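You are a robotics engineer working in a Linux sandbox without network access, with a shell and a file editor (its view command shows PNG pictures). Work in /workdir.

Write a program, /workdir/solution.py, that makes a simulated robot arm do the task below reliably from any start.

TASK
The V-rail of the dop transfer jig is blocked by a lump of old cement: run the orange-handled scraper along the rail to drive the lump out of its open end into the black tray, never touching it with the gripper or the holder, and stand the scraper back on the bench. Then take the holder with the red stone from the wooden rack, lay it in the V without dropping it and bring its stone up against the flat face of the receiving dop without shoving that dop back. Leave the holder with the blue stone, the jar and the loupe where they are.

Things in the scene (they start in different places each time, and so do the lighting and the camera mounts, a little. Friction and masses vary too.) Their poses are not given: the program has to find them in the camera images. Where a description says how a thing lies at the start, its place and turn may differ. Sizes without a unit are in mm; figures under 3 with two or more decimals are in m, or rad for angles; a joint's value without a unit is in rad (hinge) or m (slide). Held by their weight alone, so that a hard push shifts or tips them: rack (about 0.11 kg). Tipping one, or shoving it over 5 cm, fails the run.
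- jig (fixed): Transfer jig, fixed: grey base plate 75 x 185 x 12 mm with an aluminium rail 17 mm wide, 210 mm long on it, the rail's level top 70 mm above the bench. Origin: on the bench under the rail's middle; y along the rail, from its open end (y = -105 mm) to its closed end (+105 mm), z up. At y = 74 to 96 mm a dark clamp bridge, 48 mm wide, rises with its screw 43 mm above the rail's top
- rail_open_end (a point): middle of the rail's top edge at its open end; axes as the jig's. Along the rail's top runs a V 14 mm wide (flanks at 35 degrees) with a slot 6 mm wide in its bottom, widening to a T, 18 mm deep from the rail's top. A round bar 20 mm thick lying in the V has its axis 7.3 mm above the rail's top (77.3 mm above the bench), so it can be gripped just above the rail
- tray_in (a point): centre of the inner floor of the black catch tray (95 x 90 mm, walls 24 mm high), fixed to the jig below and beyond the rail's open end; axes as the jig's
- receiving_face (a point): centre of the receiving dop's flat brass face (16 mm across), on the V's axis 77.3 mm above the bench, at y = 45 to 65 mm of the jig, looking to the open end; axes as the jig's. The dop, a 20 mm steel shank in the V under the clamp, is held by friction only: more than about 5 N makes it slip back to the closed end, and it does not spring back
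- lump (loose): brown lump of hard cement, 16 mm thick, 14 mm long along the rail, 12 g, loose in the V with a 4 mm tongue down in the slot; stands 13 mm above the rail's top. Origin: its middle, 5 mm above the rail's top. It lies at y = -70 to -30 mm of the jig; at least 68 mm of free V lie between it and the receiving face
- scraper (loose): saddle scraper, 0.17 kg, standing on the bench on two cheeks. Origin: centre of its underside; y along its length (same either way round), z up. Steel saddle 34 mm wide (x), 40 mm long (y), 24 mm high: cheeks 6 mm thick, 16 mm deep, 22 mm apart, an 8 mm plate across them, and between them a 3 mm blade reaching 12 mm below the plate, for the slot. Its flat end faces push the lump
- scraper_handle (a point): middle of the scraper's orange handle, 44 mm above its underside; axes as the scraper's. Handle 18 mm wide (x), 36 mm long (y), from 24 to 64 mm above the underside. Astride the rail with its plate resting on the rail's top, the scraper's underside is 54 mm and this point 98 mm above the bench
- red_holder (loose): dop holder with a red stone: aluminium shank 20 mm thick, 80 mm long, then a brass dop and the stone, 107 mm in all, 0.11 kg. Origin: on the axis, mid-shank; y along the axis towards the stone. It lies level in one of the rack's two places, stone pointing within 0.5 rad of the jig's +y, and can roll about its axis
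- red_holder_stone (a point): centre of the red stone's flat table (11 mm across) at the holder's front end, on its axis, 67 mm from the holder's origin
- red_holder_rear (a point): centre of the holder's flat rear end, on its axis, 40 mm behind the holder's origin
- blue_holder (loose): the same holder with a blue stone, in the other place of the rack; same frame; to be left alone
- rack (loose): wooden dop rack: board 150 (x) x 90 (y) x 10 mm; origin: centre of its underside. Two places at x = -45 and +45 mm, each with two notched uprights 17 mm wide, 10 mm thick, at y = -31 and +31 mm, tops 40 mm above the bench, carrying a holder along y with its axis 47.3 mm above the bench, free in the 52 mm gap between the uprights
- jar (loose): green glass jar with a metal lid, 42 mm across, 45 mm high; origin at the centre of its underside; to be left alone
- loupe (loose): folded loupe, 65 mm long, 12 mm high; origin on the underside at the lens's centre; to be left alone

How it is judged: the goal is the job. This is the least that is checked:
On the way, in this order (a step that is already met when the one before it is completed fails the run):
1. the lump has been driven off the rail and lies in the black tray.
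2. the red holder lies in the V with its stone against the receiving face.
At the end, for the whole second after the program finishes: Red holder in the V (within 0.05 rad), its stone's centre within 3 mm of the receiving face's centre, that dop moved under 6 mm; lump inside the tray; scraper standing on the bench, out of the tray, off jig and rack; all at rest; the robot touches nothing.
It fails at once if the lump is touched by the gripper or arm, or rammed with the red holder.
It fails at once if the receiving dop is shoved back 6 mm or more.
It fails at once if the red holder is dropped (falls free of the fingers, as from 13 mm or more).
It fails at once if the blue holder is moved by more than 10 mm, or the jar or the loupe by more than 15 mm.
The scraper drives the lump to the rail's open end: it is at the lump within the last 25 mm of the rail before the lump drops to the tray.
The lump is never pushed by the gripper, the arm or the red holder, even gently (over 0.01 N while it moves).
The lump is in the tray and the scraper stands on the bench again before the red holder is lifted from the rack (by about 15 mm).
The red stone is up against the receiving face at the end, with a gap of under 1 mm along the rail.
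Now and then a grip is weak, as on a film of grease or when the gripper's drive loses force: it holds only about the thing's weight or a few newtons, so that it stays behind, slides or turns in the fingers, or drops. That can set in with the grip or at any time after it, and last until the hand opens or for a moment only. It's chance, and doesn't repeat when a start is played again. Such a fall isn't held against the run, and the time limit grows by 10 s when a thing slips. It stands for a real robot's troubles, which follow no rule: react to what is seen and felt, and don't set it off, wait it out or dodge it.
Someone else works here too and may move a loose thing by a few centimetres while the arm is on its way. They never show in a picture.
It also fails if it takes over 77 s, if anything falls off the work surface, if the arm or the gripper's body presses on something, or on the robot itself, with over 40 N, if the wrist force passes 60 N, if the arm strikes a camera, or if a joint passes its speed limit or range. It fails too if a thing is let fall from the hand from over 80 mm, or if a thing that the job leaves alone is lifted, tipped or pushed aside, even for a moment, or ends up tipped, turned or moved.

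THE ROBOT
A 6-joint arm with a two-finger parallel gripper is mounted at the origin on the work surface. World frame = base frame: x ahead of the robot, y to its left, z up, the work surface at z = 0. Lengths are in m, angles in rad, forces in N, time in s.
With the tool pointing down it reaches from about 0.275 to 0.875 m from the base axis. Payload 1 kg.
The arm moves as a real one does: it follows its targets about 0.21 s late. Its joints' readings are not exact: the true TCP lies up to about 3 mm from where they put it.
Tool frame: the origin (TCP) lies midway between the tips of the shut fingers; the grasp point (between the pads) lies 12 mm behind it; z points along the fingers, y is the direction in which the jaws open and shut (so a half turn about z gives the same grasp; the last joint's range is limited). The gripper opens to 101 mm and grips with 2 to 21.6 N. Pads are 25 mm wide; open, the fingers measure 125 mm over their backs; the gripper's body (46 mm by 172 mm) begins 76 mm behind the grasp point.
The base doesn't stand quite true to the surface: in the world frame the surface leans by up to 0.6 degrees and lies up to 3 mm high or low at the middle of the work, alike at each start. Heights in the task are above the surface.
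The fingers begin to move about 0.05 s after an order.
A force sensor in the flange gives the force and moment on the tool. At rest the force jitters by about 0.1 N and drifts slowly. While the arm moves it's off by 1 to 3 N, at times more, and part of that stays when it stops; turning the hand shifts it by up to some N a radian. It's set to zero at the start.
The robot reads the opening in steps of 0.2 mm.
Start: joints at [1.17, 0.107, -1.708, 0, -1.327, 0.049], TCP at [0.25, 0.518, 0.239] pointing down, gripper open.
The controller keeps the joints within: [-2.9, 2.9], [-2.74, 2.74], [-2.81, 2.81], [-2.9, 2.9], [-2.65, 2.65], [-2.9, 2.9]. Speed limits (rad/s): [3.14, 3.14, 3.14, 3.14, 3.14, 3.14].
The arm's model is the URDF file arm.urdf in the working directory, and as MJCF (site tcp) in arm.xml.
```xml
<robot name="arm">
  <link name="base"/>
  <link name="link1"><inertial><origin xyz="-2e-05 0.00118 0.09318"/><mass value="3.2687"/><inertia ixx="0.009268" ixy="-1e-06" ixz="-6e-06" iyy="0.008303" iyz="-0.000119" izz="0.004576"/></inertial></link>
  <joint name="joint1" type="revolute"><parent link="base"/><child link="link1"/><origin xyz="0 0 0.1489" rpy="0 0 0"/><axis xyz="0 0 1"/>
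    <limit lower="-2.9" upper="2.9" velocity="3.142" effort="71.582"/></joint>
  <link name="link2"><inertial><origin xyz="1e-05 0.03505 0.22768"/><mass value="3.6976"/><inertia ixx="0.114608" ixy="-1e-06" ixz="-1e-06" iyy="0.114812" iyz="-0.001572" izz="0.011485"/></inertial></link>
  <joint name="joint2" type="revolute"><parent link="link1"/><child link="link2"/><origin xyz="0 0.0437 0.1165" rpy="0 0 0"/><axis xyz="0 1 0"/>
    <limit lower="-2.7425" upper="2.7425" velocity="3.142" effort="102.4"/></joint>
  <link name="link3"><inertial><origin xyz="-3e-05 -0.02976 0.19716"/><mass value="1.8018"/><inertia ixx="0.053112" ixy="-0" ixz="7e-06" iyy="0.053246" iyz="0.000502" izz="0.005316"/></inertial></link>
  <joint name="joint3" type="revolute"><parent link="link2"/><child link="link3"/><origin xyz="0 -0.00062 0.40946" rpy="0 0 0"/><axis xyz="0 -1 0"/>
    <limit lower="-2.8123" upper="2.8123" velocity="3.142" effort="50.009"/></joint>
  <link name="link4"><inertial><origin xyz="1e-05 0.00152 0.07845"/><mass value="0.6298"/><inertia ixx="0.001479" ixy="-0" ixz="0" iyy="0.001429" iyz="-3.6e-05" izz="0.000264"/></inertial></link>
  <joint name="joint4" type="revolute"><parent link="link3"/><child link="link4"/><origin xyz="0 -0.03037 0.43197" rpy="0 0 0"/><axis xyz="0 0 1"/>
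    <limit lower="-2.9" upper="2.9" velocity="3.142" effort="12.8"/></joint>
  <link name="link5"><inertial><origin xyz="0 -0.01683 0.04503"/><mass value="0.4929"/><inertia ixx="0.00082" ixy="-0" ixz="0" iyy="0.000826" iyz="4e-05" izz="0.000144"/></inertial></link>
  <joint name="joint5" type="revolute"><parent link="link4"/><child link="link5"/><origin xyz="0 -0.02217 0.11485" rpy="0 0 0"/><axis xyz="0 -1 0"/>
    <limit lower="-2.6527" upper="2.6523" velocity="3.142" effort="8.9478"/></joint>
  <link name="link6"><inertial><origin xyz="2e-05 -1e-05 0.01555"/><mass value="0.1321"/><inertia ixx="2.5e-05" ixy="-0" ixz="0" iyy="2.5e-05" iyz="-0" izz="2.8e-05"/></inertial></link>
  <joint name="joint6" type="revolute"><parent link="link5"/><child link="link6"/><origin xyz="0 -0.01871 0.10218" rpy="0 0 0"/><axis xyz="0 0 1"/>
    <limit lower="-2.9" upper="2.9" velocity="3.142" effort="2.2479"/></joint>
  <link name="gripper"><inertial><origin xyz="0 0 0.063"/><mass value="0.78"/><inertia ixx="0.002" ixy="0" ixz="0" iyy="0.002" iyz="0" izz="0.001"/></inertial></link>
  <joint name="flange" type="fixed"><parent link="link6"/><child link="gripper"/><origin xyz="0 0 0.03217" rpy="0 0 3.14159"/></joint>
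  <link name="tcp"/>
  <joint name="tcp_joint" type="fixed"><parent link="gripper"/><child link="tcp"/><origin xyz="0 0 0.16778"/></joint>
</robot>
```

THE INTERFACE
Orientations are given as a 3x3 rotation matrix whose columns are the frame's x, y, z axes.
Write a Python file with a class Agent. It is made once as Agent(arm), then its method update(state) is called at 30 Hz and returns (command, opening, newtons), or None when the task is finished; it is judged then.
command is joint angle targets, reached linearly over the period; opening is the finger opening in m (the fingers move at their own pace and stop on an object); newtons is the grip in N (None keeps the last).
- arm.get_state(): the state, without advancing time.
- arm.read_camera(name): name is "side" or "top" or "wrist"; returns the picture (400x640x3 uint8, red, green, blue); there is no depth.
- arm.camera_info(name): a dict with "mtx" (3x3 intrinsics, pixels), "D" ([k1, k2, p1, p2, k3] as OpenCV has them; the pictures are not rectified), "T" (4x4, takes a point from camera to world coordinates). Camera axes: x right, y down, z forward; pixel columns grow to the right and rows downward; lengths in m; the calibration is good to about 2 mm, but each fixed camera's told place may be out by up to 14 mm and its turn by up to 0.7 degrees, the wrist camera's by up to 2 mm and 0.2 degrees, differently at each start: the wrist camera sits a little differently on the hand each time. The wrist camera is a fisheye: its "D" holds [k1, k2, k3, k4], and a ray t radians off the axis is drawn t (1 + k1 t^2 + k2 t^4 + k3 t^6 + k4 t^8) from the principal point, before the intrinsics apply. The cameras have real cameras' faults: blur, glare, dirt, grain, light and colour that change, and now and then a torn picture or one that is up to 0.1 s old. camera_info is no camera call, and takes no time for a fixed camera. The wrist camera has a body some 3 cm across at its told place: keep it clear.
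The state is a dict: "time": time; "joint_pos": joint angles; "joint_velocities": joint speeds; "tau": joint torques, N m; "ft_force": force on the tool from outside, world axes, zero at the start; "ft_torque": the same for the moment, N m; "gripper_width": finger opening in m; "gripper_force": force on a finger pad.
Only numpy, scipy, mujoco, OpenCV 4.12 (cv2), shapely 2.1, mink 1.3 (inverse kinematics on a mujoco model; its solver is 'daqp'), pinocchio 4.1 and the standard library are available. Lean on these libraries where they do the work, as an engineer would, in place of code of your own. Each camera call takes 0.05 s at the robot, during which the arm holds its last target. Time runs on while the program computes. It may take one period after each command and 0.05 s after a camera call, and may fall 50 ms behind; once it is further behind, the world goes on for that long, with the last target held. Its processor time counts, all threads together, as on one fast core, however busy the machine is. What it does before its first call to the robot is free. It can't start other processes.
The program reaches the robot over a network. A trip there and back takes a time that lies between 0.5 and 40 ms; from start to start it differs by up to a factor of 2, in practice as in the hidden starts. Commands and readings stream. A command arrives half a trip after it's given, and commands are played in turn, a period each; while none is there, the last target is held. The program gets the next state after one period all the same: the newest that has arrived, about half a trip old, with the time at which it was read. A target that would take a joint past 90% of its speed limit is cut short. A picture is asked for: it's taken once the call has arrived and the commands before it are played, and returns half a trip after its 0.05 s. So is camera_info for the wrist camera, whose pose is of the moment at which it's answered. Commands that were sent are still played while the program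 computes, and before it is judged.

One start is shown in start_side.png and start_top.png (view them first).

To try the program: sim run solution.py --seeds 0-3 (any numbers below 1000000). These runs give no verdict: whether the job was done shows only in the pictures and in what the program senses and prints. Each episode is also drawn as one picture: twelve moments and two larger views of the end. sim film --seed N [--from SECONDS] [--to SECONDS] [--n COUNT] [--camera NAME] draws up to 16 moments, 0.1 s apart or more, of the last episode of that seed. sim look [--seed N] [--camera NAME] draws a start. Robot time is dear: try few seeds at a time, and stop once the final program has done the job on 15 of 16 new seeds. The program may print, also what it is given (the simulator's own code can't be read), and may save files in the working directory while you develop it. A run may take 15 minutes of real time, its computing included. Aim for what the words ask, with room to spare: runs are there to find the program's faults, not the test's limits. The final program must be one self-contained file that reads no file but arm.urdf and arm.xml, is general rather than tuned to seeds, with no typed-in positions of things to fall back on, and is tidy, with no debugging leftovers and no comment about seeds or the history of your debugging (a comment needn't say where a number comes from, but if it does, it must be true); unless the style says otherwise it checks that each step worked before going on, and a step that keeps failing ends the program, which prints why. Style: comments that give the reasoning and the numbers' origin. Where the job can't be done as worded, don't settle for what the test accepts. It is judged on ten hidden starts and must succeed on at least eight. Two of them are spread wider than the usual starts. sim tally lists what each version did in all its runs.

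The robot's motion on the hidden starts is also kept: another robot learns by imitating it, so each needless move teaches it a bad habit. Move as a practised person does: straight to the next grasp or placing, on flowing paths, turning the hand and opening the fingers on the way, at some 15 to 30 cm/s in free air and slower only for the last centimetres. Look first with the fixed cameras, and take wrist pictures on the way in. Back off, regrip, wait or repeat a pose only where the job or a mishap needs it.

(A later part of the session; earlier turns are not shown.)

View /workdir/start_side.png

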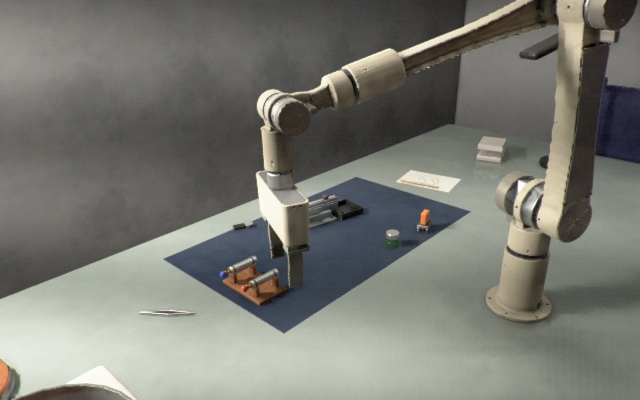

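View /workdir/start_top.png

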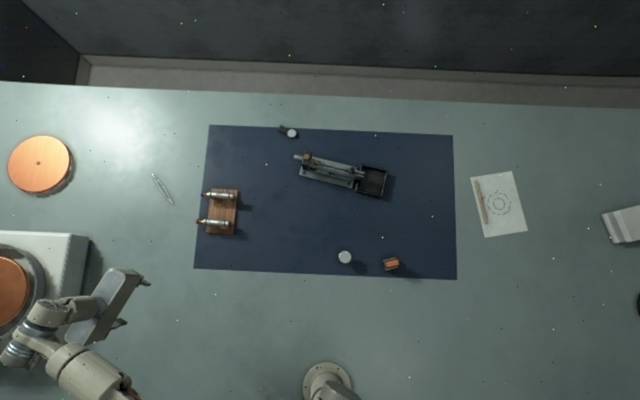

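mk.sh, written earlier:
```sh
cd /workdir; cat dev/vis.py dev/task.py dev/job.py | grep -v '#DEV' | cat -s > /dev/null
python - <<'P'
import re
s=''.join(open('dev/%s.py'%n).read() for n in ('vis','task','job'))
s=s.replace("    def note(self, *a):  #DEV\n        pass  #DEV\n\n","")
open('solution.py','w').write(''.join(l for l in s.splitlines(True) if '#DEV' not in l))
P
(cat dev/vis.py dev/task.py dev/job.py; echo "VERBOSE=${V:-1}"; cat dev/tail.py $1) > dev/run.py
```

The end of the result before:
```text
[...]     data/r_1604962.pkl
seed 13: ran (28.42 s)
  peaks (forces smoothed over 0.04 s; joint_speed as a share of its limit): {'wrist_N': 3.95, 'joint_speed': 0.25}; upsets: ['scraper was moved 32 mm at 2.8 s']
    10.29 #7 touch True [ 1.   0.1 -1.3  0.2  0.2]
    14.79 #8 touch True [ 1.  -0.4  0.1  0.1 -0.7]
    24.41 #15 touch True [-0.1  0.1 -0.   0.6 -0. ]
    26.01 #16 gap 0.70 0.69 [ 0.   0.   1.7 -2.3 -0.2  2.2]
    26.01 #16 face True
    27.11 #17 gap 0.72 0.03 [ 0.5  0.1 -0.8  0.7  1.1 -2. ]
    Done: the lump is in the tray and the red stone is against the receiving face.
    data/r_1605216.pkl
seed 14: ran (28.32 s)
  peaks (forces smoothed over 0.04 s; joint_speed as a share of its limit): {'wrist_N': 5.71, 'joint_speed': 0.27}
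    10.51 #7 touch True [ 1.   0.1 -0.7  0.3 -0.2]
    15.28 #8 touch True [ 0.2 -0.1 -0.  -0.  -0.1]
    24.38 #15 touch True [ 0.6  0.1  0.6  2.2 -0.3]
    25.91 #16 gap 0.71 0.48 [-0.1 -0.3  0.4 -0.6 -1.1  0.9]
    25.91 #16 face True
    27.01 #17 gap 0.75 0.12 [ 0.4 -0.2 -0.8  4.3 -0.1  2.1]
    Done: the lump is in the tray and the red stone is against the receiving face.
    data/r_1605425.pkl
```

```bash
cd /workdir; awk '/^seed 11: ran/,/^seed 12/' out.txt | sed -n 28,60p; grep -hE " (jig|dop|held|lump|red holder|scraper|rack|survey|in hand) " out.txt | awk '{k=$3; v=$4; if(k=="red"||k=="in")v=$5; gsub(/[\[\],]/,"",v); if(k=="jig"&&$5~/^0\./){w=$5; gsub(/[\[\],]/,"",w); if(w>v)v=w}; a[k]=a[k]" "v} END{for(k in a)print k,a[k]}'; grep "aim change" out.txt | cut -c12- | tr '\n' ' '; python dev/multi.py 1605368:11,12,13,18,19,20
```

View /workdir/m.png

```text
    14.38 #9 rack 0.71 0.71 [465.6 274.6  47.3][  0   0 124]
    14.51 #10 scraper 0.73 [ 486.3 -339.8   -1.3][   1   -3 -220]
    14.51 #10 lump 19.49 [   4. -124.   10.]
    17.18 #11 red holder 0.65 [479.2 279.6  47.2][0 0 0]
    At 18.6 s the wrist camera doesn't show what was expected.
    19.64 #19 seek 0.74 [571.3 276.2  42.6][-8 -4  4]
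    19.68 #19 seek 0.62 [582.8 272.9  12.1][19  9  3]
    19.71 #19 seek 0.76 [571.5 276.   42. ][-13  -5   4]
    19.74 #19 seek 0.75 [571.2 276.2  42.6][-9 -4  4]
    19.77 #19 seek 0.75 [570.8 276.4  43.4][-6 -4  4]
    20.61 #20 red holder 0.71 [568.7 276.5  43.6][-13  -5 -17]
    21.57 #21 red holder 0.74 [569.3 277.   46.4][-12  -6   1]
    21.57 #21 aim change [ 0.5  0.5  0.8 18.3  0. ]
    22.57 #21 grip 19.49 20.00
    22.63 #22 in hand 0.69 [-0.3 -0.1  1.1][-12   0   1]
    24.93 #23 held 0.73 0.30 [-0.3 -0.4  0.7][-11   0   1]
    25.00 #23 jig [0.68, 0.68] [ 527.9 -102.9   -4.4][   1    0 -210]
    25.03 #23 dop 0.58 44.56
    25.80 #24 held 0.73 0.26 [-0.3 -0.3  0.7][-11   0   1]
    25.83 #24 jig [0.75] [ 528.1 -102.8   -3.5][   0    0 -208]
    25.87 #24 dop 0.73 46.43
    25.87 #24 aim change [0.2 0.1 0.2 2.  0. ]
    26.73 #24 touch True [ 0.  -0.1  2.4  0.1 -0.2]
    28.12 #25 held 0.69 0.26 [-0.2 -0.4  0.6][-11   0   1]
    28.16 #25 jig [0.72] [ 528.  -103.3   -2.7][  -2    1 -209]
    28.19 #25 dop 0.74 46.73
    28.26 #25 gap 0.69 0.37 [ -0.2  -0.2   1.1 -10.2  -0.2   1.5]
    28.26 #25 face True
    29.26 #26 jig [0.71] [ 527.5 -104.2   -1.3][  -9    0 -210]
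    29.29 #26 dop 0.75 47.14
    29.36 #26 gap 0.75 -0.21 [ 0.1 -0.2 -1.7 -7.2  0.9  1.4]
    Done: the lump is in the tray and the red stone is against the receiving face.
    data/r_1605368.pkl
scraper  0.73 0.74 0.72 0.73 0.74 0.72 0.69 0.73 0.69 0.76 0.74 0.76 0.72 0.76 0.73 0.72 0.73 0.76 0.73 0.75 0.70 0.74 0.67 0.70
survey  0.78 0.81 0.70 0.79 0.56 0.71 0.71 0.63
red  0.68 0.74 0.70 0.74 0.66 0.72 0.68 0.75 0.65 0.71 0.74 0.68 0.72 0.71 0.75 0.59 0.75
lump  8.05 0.15 is 11.77 0.00 is 13.88 0.00 is 21.00 7.65 is 11.09 19.49 is 14.34 14.48 is 19.18 17.66 is 17.21 0.00 is
in  0.74 0.70 0.75 0.72 0.66 0.65 0.79 0.73 0.75 0.69 0.78 0.67 0.70 0.67 0.77 0.69
dop  0.56 0.59 0.74 0.56 0.75 0.70 0.76 0.56 0.53 0.80 0.51 0.70 0.71 0.72 0.00 0.61 0.73 0.47 0.69 0.69 0.72 0.63 0.31 0.76 0.77 0.39 0.74 0.77 0.76 0.74 0.54 0.59 0.69 0.58 0.73 0.74 0.75 0.50 0.58 0.76 0.60 0.67 0.71 0.75 0.57 0.55 0.70 0.63 0.73 0.67 0.72 0.58 0.59 0.78 0.58 0.72 0.71 0.75
held  0.71 0.75 0.76 0.77 0.72 0.73 0.70 0.70 0.74 0.78 0.73 0.72 0.74 0.71 0.64 0.68 0.69 0.68 0.70 0.70 0.70 0.76 0.76 0.80 0.80 0.79 0.73 0.74 0.74 0.73 0.75 0.72 0.72 0.74 0.73 0.73 0.69 0.79 0.76 0.78 0.79 0.70 0.72 0.71 0.67 0.67 0.69 0.71 0.72 0.73 0.70 0.75 0.76 0.77 0.76 0.71 0.73 0.71
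jig  0.55 0.72 0.71 0.63 0.76 0.72 0.69 0.73 0.62 0.74 0.63 0.78 0.78 0.7 0.47 0.68 0.73 0.68 0.74 0.75 0.67 0.7 0.67 0.76 0.73 0.53 0.77 0.76 0.74 0.68 0.61 0.69 0.71 0.68 0.75 0.72 0.71 0.49 0.72 0.74 0.63 0.72 0.75 0.65 0.69 0.63 0.76 0.69 0.74 0.77 0.67 0.58 0.67 0.77 0.7 0.77 0.77 0.69
rack  0.75 0.74 0.82 0.77 0.71 0.78 0.59 0.76
 aim change [ 0.3 -2.1 -0.4 -2.4  0. ]  aim change [-0.3 -1.8 -1.  -2.2  0. ] 12 aim change [ 0.5  1.1 -0.1  7.7 -0. ] 15 aim change [0.4 0.3 0.4 3.7 0. ]  aim change [ 0.4 -4.7 -0.8 -5.   0. ]  aim change [ 1.2  1.9 -0.5  5.3  0. ] 12 aim change [ 0.2  0.6  0.3 -0.6 -0. ] 15 aim change [ 2.  -0.3 -0.3  9.4  0. ]  aim change [ 0.  -2.6 -0.3 -0.5  0. ]  aim change [ 1.2  0.3  0.3 12.   0. ] 12 aim change [ 0.4  0.4 -0.3  1.9  0. ] 15 aim change [ -2.1  -0.4   0.3 -19.8   0. ]  aim change [ 1.1 -2.9 -0.5  8.5  0. ]  aim change [ 0.6 -0.1  0.9 -0.2  0. ] 13 aim change [ 0.6  0.1 -0.1 -0.5  0. ] 17 aim change [ 0.5 -0.   0.9  2.   0. ]  aim change [-0.1 -1.6 -0.7 -3.2  0. ]  aim change [-0.1 -1.7 -0.3  0.2  0. ] 21 aim change [ 0.5  0.5  0.8 18.3  0. ] 24 aim change [0.2 0.1 0.2 2.  0. ]  aim change [  0.4  -2.3  -0.1 -11.8   0. ]  aim change [ 0.4 -0.3  0.3  3.3  0. ] 12 aim change [ 0.5 -0.1  0.8  1.3 -0. ] 15 aim change [-0.8  0.8 -0.4 -9.9  0. ]  aim change [ 0.4  2.9 -0.4 12.8  0. ]  aim change [ 0.1 -0.4 -0.5  2.2  0. ] 12 aim change [0.7 1.3 0.4 5.9 0. ] 15 aim change [ 1.3 -0.9  0.6  4.6  0. ]  aim change [ 1.  -2.1 -0.2 -0.4  0. ]  aim change [1.2 0.2 1.5 5.2 0. ] 12 aim change [-0.1  1.8  3.4  3.4  0. ] 15 aim change [ 1.2 -0.9  0.2  2.5  0. ]
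```

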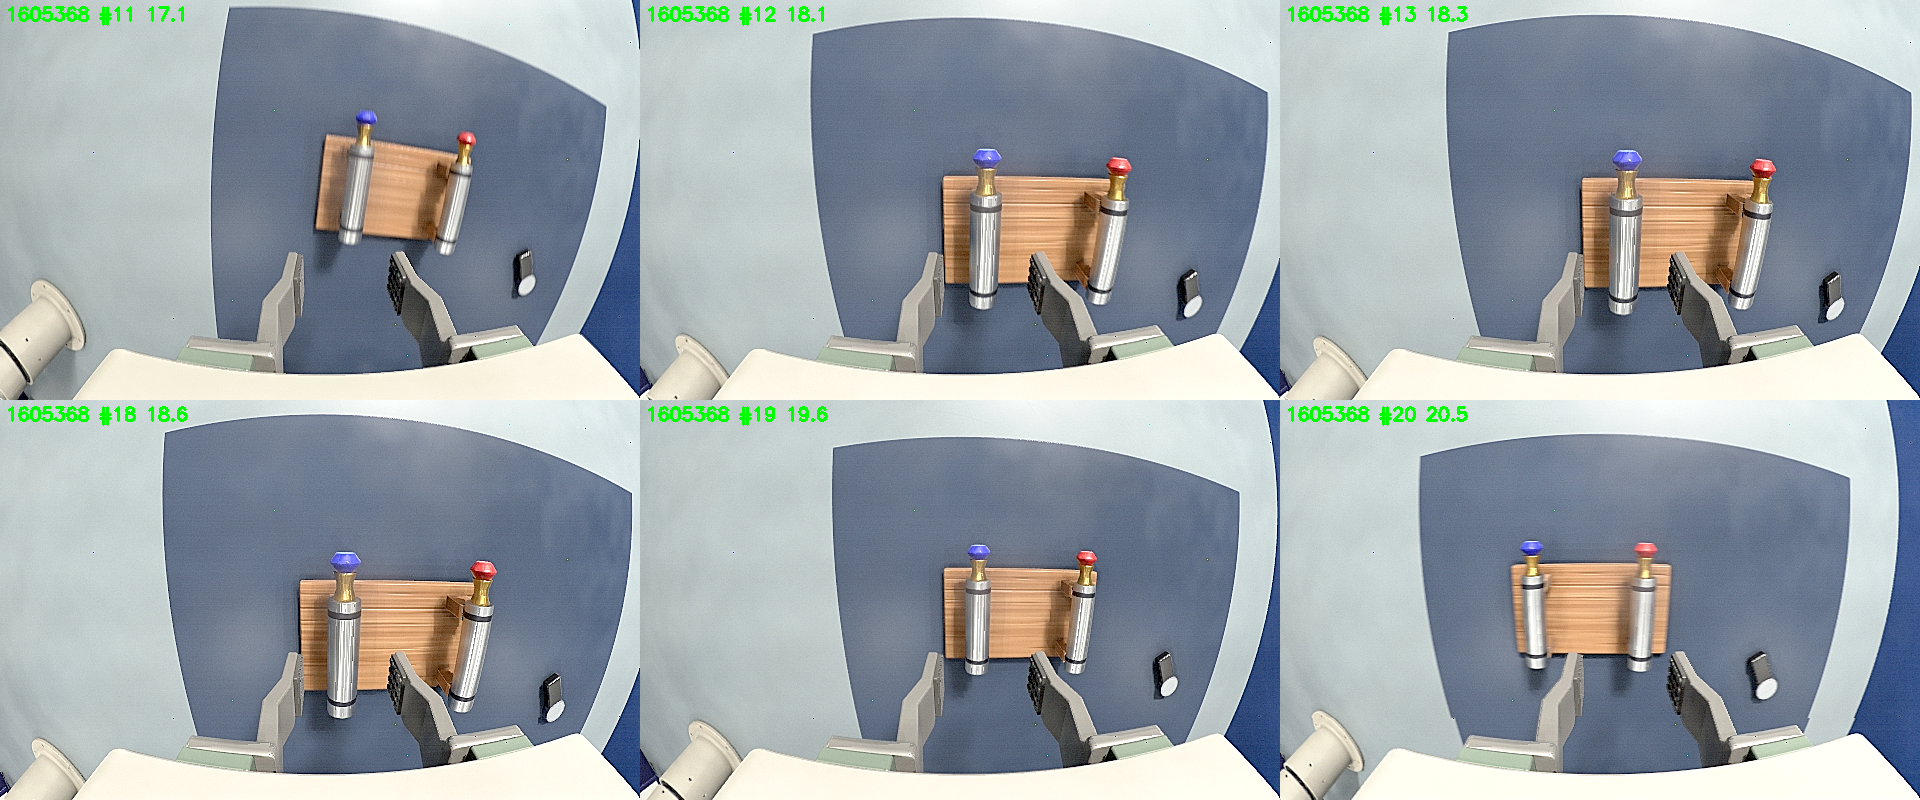

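```bash
cd /workdir; python - <<'E'
import sys; sys.path.insert(0,'dev'); from ed import edit
edit('dev/task.py',
("def redness(","def spot_holder",'''def redness(colours):
    """Above zero for the red stone only: wood, brass and the handle have more green than blue."""
    red, green, blue = np.moveaxis(colours, -1, 0)
    return np.maximum(red - np.maximum(green, blue) - 2 * np.maximum(green - blue, 0), 0) / (red + 30)


def spot_scraper(view, rest, turning, reach):
    """Coarse pose of the scraper in a wrist picture, up to `reach` and `turning` from `rest`."""
    yaws = np.arange(-turning, turning + 0.1, 0.2)
    if reach > 0.1:
        # Far to the side it shows other faces, so its turn is told only once its place is known.
        _, T = find(view, SCRAPER, rest, yaws[::3], reach, 5 * MM)
        rest, reach = shift(*apply(T, SCRAPER.anchor) - apply(rest, SCRAPER.anchor)) @ rest, 25 * MM
        yield
    match, T = yield from search(view, SCRAPER, rest, yaws, reach, 3.5 * MM)
    return T if match > 0.55 else None


'''),("    if red < 0.15:","    print('red',red) if getattr(view,'dbg',0) else 0  #DEV\n    if red < 0.2:"))
edit('dev/vis.py',
("# The hand as the wrist camera sees it, in the tool frame, a little oversize.\n","# The hand in the tool frame, a little oversize.\n"),
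)
edit('dev/job.py',
("    def __init__(self, name, model, spot, grasp","WORK_CENTRE",'''    def __init__(self, name, model, spot, astray, top, rests):
        self.name, self.model = name, model
        self.spot = spot        # finds it roughly in a wrist picture
        self.astray = astray    # how far from its expected place it is looked for
        self.top = top          # how far it reaches above the fingertips when grasped
        self.rests = rests      # the ways it may lie after a fall, as poses over the bench
        self.pose = None        # where it was last seen or left


'''),
("        # The pads take the handle with","        self.states = [arm",'''        # The top camera may be 25 mm out and a thing may be moved by a few centimetres; for the
        # holder, the rack's other place (90 mm away) must be covered too.
        self.scraper = Thing("scraper", SCRAPER, spot_scraper, 80 * MM, 28 * MM,
                             [shift(), shift(z=ASTRIDE), pose((0, 0, 20 * MM), (np.pi / 2, 0, 0)),
                              pose((0, 0, 17 * MM), (0, np.pi / 2, 0))])
        self.holder = Thing("red holder", HOLDER, spot_holder, 130 * MM, 17 * MM,
                            [shift(z=z) for z in (SHANK_RADIUS, 25 * MM, RACK_AXIS, V_AXIS)])
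'''),
("thing.pose, 0.6, 70 * MM)","thing.pose, 0.6, thing.astray)"),
("            yield\n            found = [","        raise GiveUp(\"the top camera doesn't show the rack",'''            self.note('rack', match, first)  #DEV
            if match > 0.45:
                places, stone = (first, first @ shift(90 * MM)), (1, 0, -1)
                self.holder.pose = max(places, key=lambda T: view.sample(view.project(
                    apply(T, np.mgrid[-3:4:3, 58:67:4, 0:1].T[0] * MM))).mean((0, 1)) @ stone)
                return
'''),("            _, first = yield from search(view, RACKS[0]","            match, first = yield from search(view, RACK"),
("    def grasping(self, thing):","    def carrying",'''    def grasps(self, thing):
        """Tool poses that take the thing where it lies, the best first. All but the first are for a
        thing that has fallen next to the jig."""
        T = thing.pose
        if thing is self.holder:
            # The tips reach 6.5 mm below the axis: past the shank's widest part, yet above the rail's
            # top (7.3 mm below). Brass and stone put the centre of mass ahead of the shank's middle.
            places = [shift(*apply(T, (0, y * MM, 0)) - 6.5 * MM * UP) @ turn(yaw_of(T)) for y in (5, 25, -15)]
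        elif not self.toppled(thing):
            # The tips stay 12 mm above the saddle, which would else catch them as they open.
            places = [shift(*apply(T, (0, 0, 36 * MM))) @ turn(yaw_of(T))]
        else:
            x, y, _ = T[:3, 2]
            handle = shift(*apply(T, (0, 0, 44 * MM))) @ turn(np.arctan2(x, -y))
            if np.linalg.norm((handle - self.stand)[:2, 3]) < 40 * MM:
                # On free ground: leaning 45 degrees over its end, to lean 45 the other way once it stands.
                yield handle @ DOWN @ pose(rotvec=(0, np.pi / 4, 0))
            places = [shift(z=-7 * MM) @ handle]
        for pitch, place in itertools.product((0, 0.3, -0.3, 0.55, -0.55), places):
            # A leaning pad (25 mm wide) dips its corner.
            yield shift(z=12.5 * MM * abs(np.sin(pitch))) @ place @ DOWN @ pose(rotvec=(0, pitch, 0))

    def grasping(self, thing):
        """The best hand for the thing that can come straight down without meeting the jig. The camera's
        side faces the jig's closed end, so that it sees the receiving face and what is brought up to it."""
        if thing is self.scraper and not self.toppled(thing) and thing.pose[:3, 1] @ self.jig[:3, 1] < 0:
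            thing.pose = thing.pose @ turn(np.pi)       # it is the same either way round
        side = (self.thickness(thing) + SPARE) / 2 / MM
        underside = list(itertools.product((-25, 0, 25), range(-90, 91, 10), [-86]))
        fingers = [(x, sign * (side + y), z) for x in (-14, 14) for sign in (-1, 1) for y, z in ((0, 0), (8, 0), (15, -40))]
        outline = np.array(underside + fingers) * MM
        grasps = [grasp @ shift(y=-self.squint) for grasp in self.grasps(thing)]
        for grasp in grasps:
            if not JIG.hides(apply(inv(self.jig) @ grasp, outline), 100 * UP).any():
                return hand_at(grasp)
        raise Mishap(f"the {thing.name} lies too close to the jig to be grasped")

'''),
("    def stand_up(self):","    def is_parked",'''    def right_scraper(self):
        """For a scraper picked up lying: first lays it at its old place, which is known to be free,
        and from the leaning grasp there turns it onto its cheeks. The camera comes low in that, so
        it is turned away from the jig."""
        goal = hand_at(shift(*self.stand[:2, 3], self.motion.goal[2]) @ turn(yaw_of(self.jig) + np.pi) @ DOWN)
        goal[4] = self.motion.goal[4]
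        if goal[4] > 0.7:
            goal[4] = -np.pi / 4
            goal = self.carrying(self.stand, goal)
        yield from self.head_for(goal)
        yield from self.until(0.3)
        yield from self.touch_down(goal, 0.15)
        yield from self.release()

'''),
("            if abs(self.motion.goal[4]) > 0.7:\n                yield from self.stand_up()\n","            if self.toppled(self.scraper):\n                yield from self.right_scraper()\n"),
("(1.2 if touched else 0.4)","(1.5 if touched else 0.6)"),("gap < 0.7 * MM and","gap < 0.6 * MM and"),
("The picture tells the gap to 0.4 mm.","With the holder still in the hand, contact reads as up to 0.9 mm, so the touch\n            # counts for more."),
("        elif not (yield from self.seek(","    def job",'''        elif not (yield from self.seek(thing, 0.13)):
            # From higher up, and with the camera rather than the fingers over the place.
            x, y, _ = thing.pose[:3, 3] - 80 * MM * self.tool()[:3, 0]
            self.motion.move(np.r_[x, y, 0.28, self.motion.goal[3], 0])
            yield from self.within(4 * MM)
            if not (yield from self.seek(thing, 0.3)):
                raise Mishap(f"the {thing.name} is nowhere to be seen")

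    def seek(self, thing, reach):
        """Looks around where the thing was lost; it may lie any way round, in any way it can rest."""
        view, results = self.wrist_view(), []
        for rest, quarter in itertools.product(thing.rests, range(4)):
            lying = shift(*thing.pose[:2, 3], self.jig[2, 3]) @ turn(quarter * np.pi / 2) @ rest
            T = yield from thing.spot(view, lying, 0.8, reach)
            if T is not None:
                quality, T = fit(view, thing.model, T, (0.006, 0.006, 0.006, 0.02, 0.02, 0.02) + np.r_[0, 0, 0, 0.1 * rest[2, :3] ** 2], 8.0)
                if quality > 0.5: self.note('seek', quality, T)  #DEV
                if quality > 0.56 and abs(T[2, 3] - lying[2, 3]) < 10 * MM:
                    results.append((quality, T, lying[2, 3]))
        if results:
            _, thing.pose, height = best(results)
            if thing is self.scraper:
                thing.pose[2, 3] = height
        return bool(results)

'''),
("self.held.grasp @ inv(view.tool) @ T)  #DEV","DOWN @ inv(view.tool) @ T)  #DEV"),("thing.grasp @ self.in_hand)  #DEV","DOWN @ self.in_hand)  #DEV"),
)
edit('dev/vis.py',("def rack_model","JIG = ",''),("RACKS = [rack_model(-1), rack_model(1)]\n",'''# The rack with both holders, from the origin of the one at its -x side. The stones are left grey.
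RACK = Model(holder_parts(GREY), (0, 0, 0), moved(holder_parts(GREY), shift(90 * MM))
             + moved([box((-75, 75), (-45, 45), (0, 10), WOOD)], shift(45 * MM, 0, -RACK_AXIS)))
'''),("RED, BLUE = (170, 35, 40), (35, 35, 170)\n",""),("WOOD = (180, 140, 65), (200, 105, 55), (135, 90, 60)","WOOD, RED = (180, 140, 65), (200, 105, 55), (135, 90, 60), (170, 35, 40)"))
E
sh dev/mk.sh; cat > dev/a12.py <<'E'
from lib import *
import time
class F(Agent):
    def __init__(s,v):
        s.v=v; s.scraper=Thing("scraper", SCRAPER, spot_scraper, 80 * MM, 28 * MM,[shift(), shift(z=ASTRIDE), pose((0, 0, 20 * MM), (np.pi / 2, 0, 0)),pose((0, 0, 17 * MM), (0, np.pi / 2, 0))])
        s.holder = Thing("red holder", HOLDER, spot_holder, 130 * MM, 17 * MM,[shift(z=z) for z in (SHANK_RADIUS, 25 * MM, RACK_AXIS, V_AXIS)])
    def wrist_view(s): return s.v
    top_view=wrist_view
for f,k,w,r in (('1591109',6,'scraper',.13),('1591109',7,'scraper',.3),('1591411',8,'scraper',.13),('1591343',14,'holder',.13),('1591972',15,'holder',.13),('1591972',16,'holder',.3),('1555249',22,'holder',.13),('1556896',22,'holder',.13),('1605368',19,'holder',.13)):
    p=load('data/r_%s.pkl'%f)[0][k]; a=F(mk(p)); a.jig=p['jig']; th=getattr(a,w); th.pose=p['tool']; t=time.process_time(); print(f,k,run(a.seek(th,r)),fm(th.pose),'%.2f'%(time.process_time()-t))
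# redness of the stone, and best elsewhere; rack side
for f in sorted(glob.glob('data/r_*'))[3:]:
    P,L,N=load(f); S=[n for n in N if n[2][0]=='red holder' and n[2][1]>.6 and len(n[2])==3]; R=[n for n in N if n[2][0]=='rack']
    if not S: continue
    n=S[1] if '1605368' in f else S[0]; v=mk(P[n[1]]); st=apply(n[2][2],HOLDER.anchor)
    a=richest(v,shift(*st),(-130,130),(-130,130),0,(4,4),redness,cell=2); b=richest(v,shift(*st),(-130,130),(-130,130),0,(4,4),redness,[(Solid([box((-20,20),(-20,20),(5,10),0)]),shift(*st))],cell=2)
    ag=F(mk(P[R[0][1]])); ag.jig=P[R[0][1]]['jig']; run(ag.find_rack())
    print(f,'%.2f %.2f'%(a[0],b[0]),a[1]*1e3,'top err',offset(n[2][2],ag.holder.pose)[[0,1,5]]*1e3)
im=np.full((700,1800,3),255,'u1')
P,L,N=load('data/r_1601049.pkl'); t=np.array([l[0]['time'] for l in L]); H=np.array([l[2] for l in L]); v=np.linalg.norm(np.diff(H[:,:3],axis=0),axis=1)/np.diff(t)
cv2.polylines(im,[np.c_[t[1:]*60,690-v*2000].astype('i4')],0,(255,0,0),2); cv2.polylines(im,[np.c_[t*60,690-H[:,2]*2000].astype('i4')],0,(0,0,255),1)
for s in range(30): cv2.putText(im,str(s),(s*60,15),0,.5,0)
for p in P: cv2.circle(im,(int(p['after']['time']*60),40),4,(0,150,0),-1)
cv2.imwrite('m.png',im)
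E
python dev/a12.py
```

View /workdir/m.png

```text
1591109 6 False [519.2  16.5 145. ][3141    0 1595] 0.54
1591109 7 True [436.3  18.4  -0.5][   23     0 -3109] 0.60
1591411 8 True [558.8 -43.4  49.8][   8   21 2961] 0.53
1591343 14 True [647.6 134.3   5.7][ -1   0 -50] 0.22
1591972 15 False [651.5 -38.  145.1][3140    0 1512] 0.09
1591972 16 False [ 646.6 -116.1  276.8][3140    0 1510] 0.24
1555249 22 True [517.2  72.6  73.6][-10   0 241] 0.25
1556896 22 True [586.6  72.7  74.5][ -13    0 -182] 0.25
1605368 19 True [571.2 276.2  42.6][-6 -2  5] 0.21
data/r_1555249.pkl 0.62 0.17 [2. 2. 0.] top err [-2.2 22.1  1.7]
data/r_1556896.pkl 0.51 0.03 [-2.  0.  0.] top err [16.1  1.2  2.5]
data/r_1569721.pkl 0.67 0.13 [0. 2. 0.] top err [ 5.2 -1.5 41.7]
data/r_1569748.pkl 0.62 0.29 [2. 2. 0.] top err [ 3.1 -9.9 -5.4]
data/r_1569855.pkl 0.56 0.07 [2. 2. 0.] top err [ -2.2   7.5 -45.1]
data/r_1570116.pkl 0.57 0.08 [2. 2. 0.] top err [-2.6 -0.3 10.7]
data/r_1591343.pkl 0.66 0.15 [0. 2. 0.] top err [ 5.3 -0.  40.9]
data/r_1591411.pkl 0.56 0.07 [0. 2. 0.] top err [ -1.7   8.5 -39.5]
data/r_1591972.pkl 0.59 0.07 [2. 2. 0.] top err [-3.   1.2  9. ]
data/r_1600984.pkl 0.53 0.09 [4. 0. 0.] top err [  4.4   4.6 -21.2]
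data/r_1601049.pkl 0.49 0.03 [0. 2. 0.] top err [-1.1 -1.   6.1]
data/r_1601151.pkl 0.58 0.10 [4. 2. 0.] top err [  7.1  -2.5 -21. ]
data/r_1601285.pkl 0.55 0.18 [0. 2. 0.] top err [ 13.9  15.4 -13.3]
data/r_1604962.pkl 0.64 0.24 [0. 0. 0.] top err [ 8.3  8.5 29.4]
data/r_1605216.pkl 0.64 0.04 [2. 2. 0.] top err [18.8  6.6  5.6]
data/r_1605368.pkl 0.48 0.03 [-2.  2.  0.] top err [-14.2  -0.5 -58.6]
data/r_1605425.pkl 0.62 0.12 [2. 0. 0.] top err [-1.5 10.8 20. ]
```

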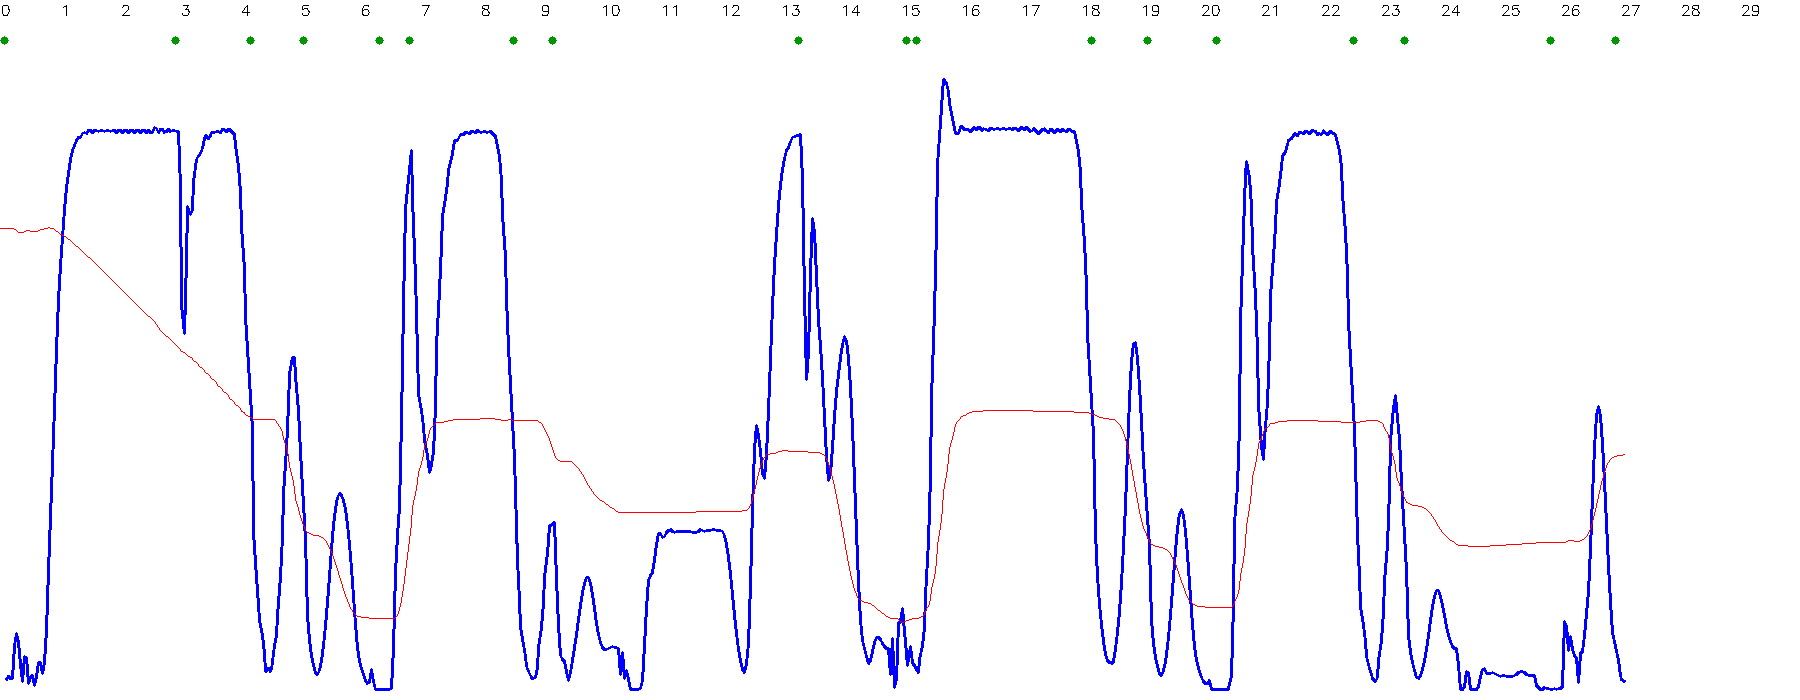

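```bash
cd /workdir; cat > dev/a13.py <<'E'
from lib import *
P=load('data/r_1591109.pkl')[0]; ims=[]
for k in (6,7):
  p=P[k]; v=mk(p)
  for q in range(4):
    rest=shift(*p['tool'][:2,3],-.002)@turn(q*np.pi/2)@pose((0,0,.017),(0,np.pi/2,0)); yaws=np.arange(-.8,.9,.2)
    m,T=find(v,SCRAPER,rest,yaws[::3],.13,.005); rest=shift(*apply(T, SCRAPER.anchor) - apply(rest, SCRAPER.anchor)) @ rest
    m2,T=run(search(v,SCRAPER,rest,yaws,.025,.0035)); qq,T2=fit(v,SCRAPER,T,(.006,.006,.006,.12,.02,.02),8); print(k,q,'%.2f %.2f %.2f'%(m,m2,qq),fm(T),fm(T2))
    ims.append(overlay(V,v,[(SCRAPER,T2)],size=(400,400)))
sheet(ims,4)
E
python dev/a13.py
```

View /workdir/m.png

```text
6 0 0.87 0.91 0.44 [390.9  13.4  15. ][ -67 1571    0] [389.9   6.2   2.4][2873 1557 3028]
6 1 0.89 0.91 0.66 [441.9 -31.4  15. ][-1637  1571     0] [436.7 -31.8   1.8][ 1964  1529 -2698]
6 2 0.85 0.93 0.41 [483.6  23.6  15. ][3008 1571    0] [489.9  21.7  27.4][  168  1523 -2941]
6 3 0.91 0.92 0.30 [437.9  63.5  15. ][1571 1571    0] [435.   58.    1.2][-2335  1553  2372]
7 0 0.84 0.90 0.51 [390.4  15.8  15. ][ -67 1571    0] [389.9  15.3   1.3][-2843  1546 -2763]
7 1 0.87 0.89 0.69 [438.  -26.6  15. ][-1571  1571     0] [437.5 -26.1   0.6][ 1777  1532 -2873]
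7 2 0.83 0.90 0.42 [483.3  22.1  15. ][3075 1571    0] [489.   21.   27.3][   22  1545 -3063]
7 3 0.86 0.88 0.35 [437.   63.9  15. ][1571 1571    0] [435.1  60.7   7.5][-2716  1558  2021]
<sys>:0: UserWarning: Gimbal lock detected. Setting third angle to zero since it is not possible to uniquely determine all angles.
```

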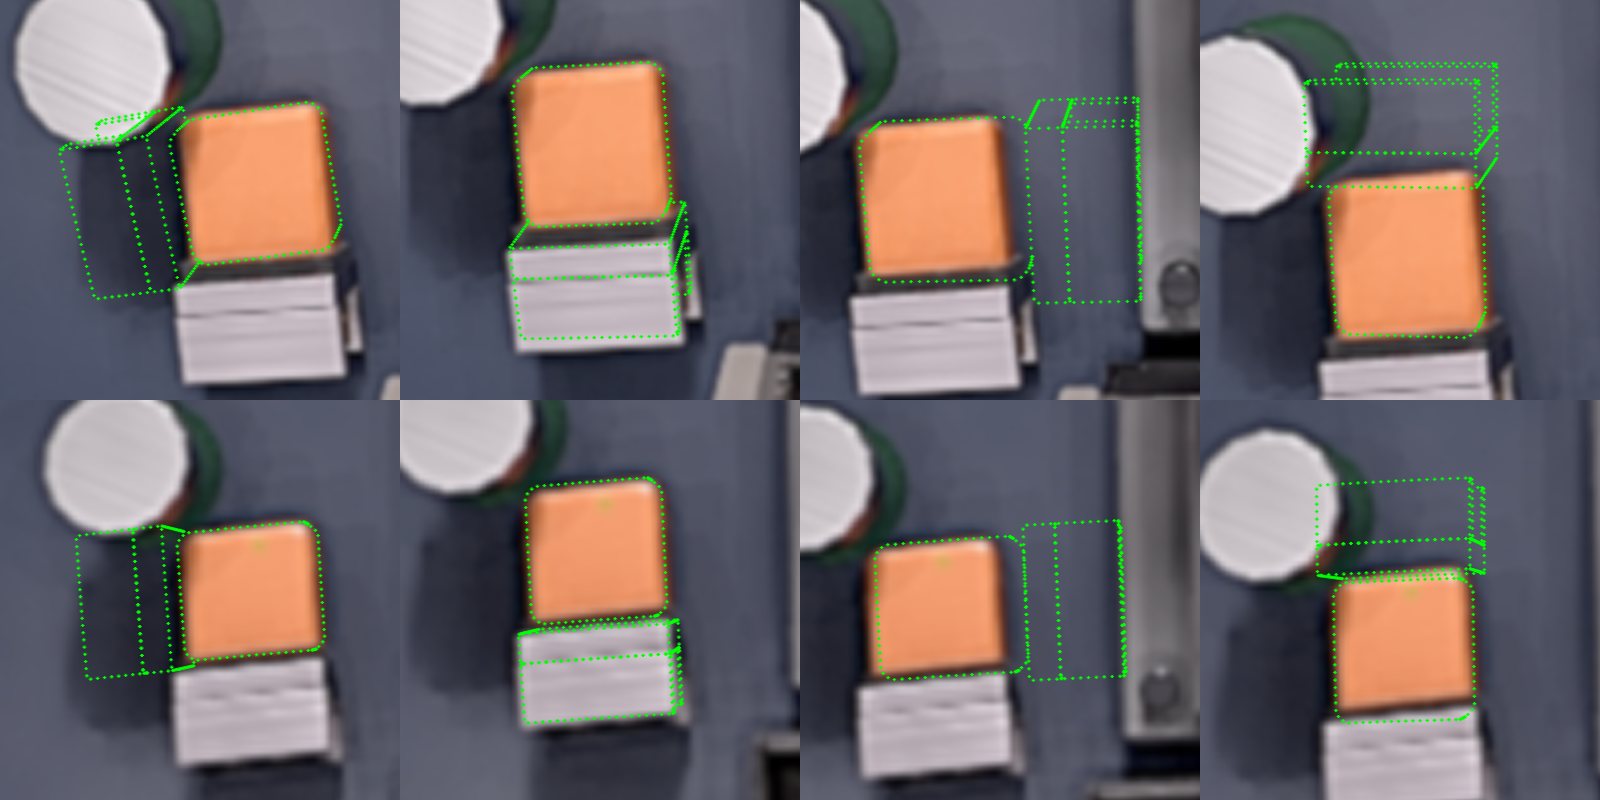

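```bash
cd /workdir; python - <<'E'
import sys; sys.path.insert(0,'dev'); from ed import edit
edit('dev/vis.py',("(26, 64), ORANGE, chamfer=2.5","(28, 64), ORANGE, chamfer=2"),("(0, 0, 60), spacing","(0, 0, 60), [box((-11.5, 11.5), (-19, 19), (24, 28), BLACK)], spacing"))
edit('dev/job.py',
("# The tips stay 12 mm above the saddle, which","# The tips stay 9 mm above the handle's collar, which"),("(0, 0, 36 * MM)","(0, 0, 37 * MM)"),("80 * MM, 28 * MM","80 * MM, 27 * MM"),
("TRAVEL_HEIGHT = 135 * MM    # of the fingertips: 22 mm","TRAVEL_HEIGHT = 140 * MM    # of the fingertips: 27 mm"),
("    def close_in(","    def touch_down",'''    def close_in(self, aim, gap, last_look):
        """Arriving at travel height, sinks towards `gap` above the hand that `aim(view, afresh)` gives,
        correcting on the way, and looks again `last_look` before getting there. Two pictures must agree,
        as one may be torn or late, or the thing may have been moved. Returns that hand."""
        yield from self.until(0.25)
        # The first 15 mm are free everywhere, so the descent can begin before the first look.
        self.motion.move(at_height(self.motion.goal, TRAVEL_HEIGHT - 15 * MM), 0.05, 0.3)
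        yield from self.within(35 * MM)
        last = None
        for look in range(8):
            goal = yield from aim(self.wrist_view(), last is None)
            if goal is not None:
                if last is not None: self.note('aim change', (goal - last) * 1e3)  #DEV
                aside = np.linalg.norm((goal - self.motion.goal)[:2])
                self.motion.move(at_height(goal, self.motion.goal[2]), ramp=0.3)
                if last is not None and aside < 10 * MM:
                    return goal
                if aside > 25 * MM:
                    yield from self.until(0.2)
                self.motion.move(raised(goal, gap), 0.12, 0.35)
            yield from self.within(last_look if look == 0 else 5 * MM)
            last = goal
        raise Mishap("the wrist camera doesn't show what was expected")

'''),
("self.close_in(aim, thing.top + 12 * MM)","self.close_in(aim, thing.top + 10 * MM, 30 * MM)"),("goal = yield from self.close_in(aim, gap)","goal = yield from self.close_in(aim, gap, 16 * MM)"),
("self.motion.move(goal, 0.10, 0.3)","self.motion.move(goal, 0.09, 0.3)"))
E
sh dev/mk.sh; python dev/a12.py | head -3;  cat > dev/a14.py <<'E'
from lib import *
for f in sorted(glob.glob('data/r_16*')):
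    P,L,N=load(f); o=[]
    for n in [n for n in N if n[2][0]=='scraper']:
        q,T=fit(mk(P[n[1]]),SCRAPER,n[2][2],(.005,.005,.01,.003,.003,.1)); o.append('%.2f %.1f'%(q,T[2,3]*1e3))
    print(o,'jig z %.1f'%(P[-1]['jig'][2,3]*1e3))
E
python dev/a14.py
```

```text
1591109 6 False [519.2  16.5 145. ][3141    0 1595] 0.80
1591109 7 True [439.4 -25.7  19.5][ 1614    15 -3015] 0.90
1591411 8 True [558.9 -43.5  49.8][   3   20 2964] 0.60
['0.76 -6.3', '0.75 -5.8', '0.76 -2.9'] jig z -1.8
['0.73 -4.5', '0.74 -4.7', '0.71 -1.6'] jig z -1.5
['0.74 -7.0', '0.74 -5.5', '0.72 -2.4'] jig z -0.8
['0.68 -6.1', '0.75 -5.9', '0.67 -3.4'] jig z -0.6
['0.72 -0.0', '0.72 -1.8', '0.76 0.2'] jig z -0.8
['0.74 -5.5', '0.75 -2.9', '0.70 -1.2'] jig z -0.2
['0.72 -7.1', '0.75 -4.1', '0.73 -1.7'] jig z -3.4
['0.73 -3.1', '0.65 -3.3', '0.71 -0.3'] jig z -0.9
```

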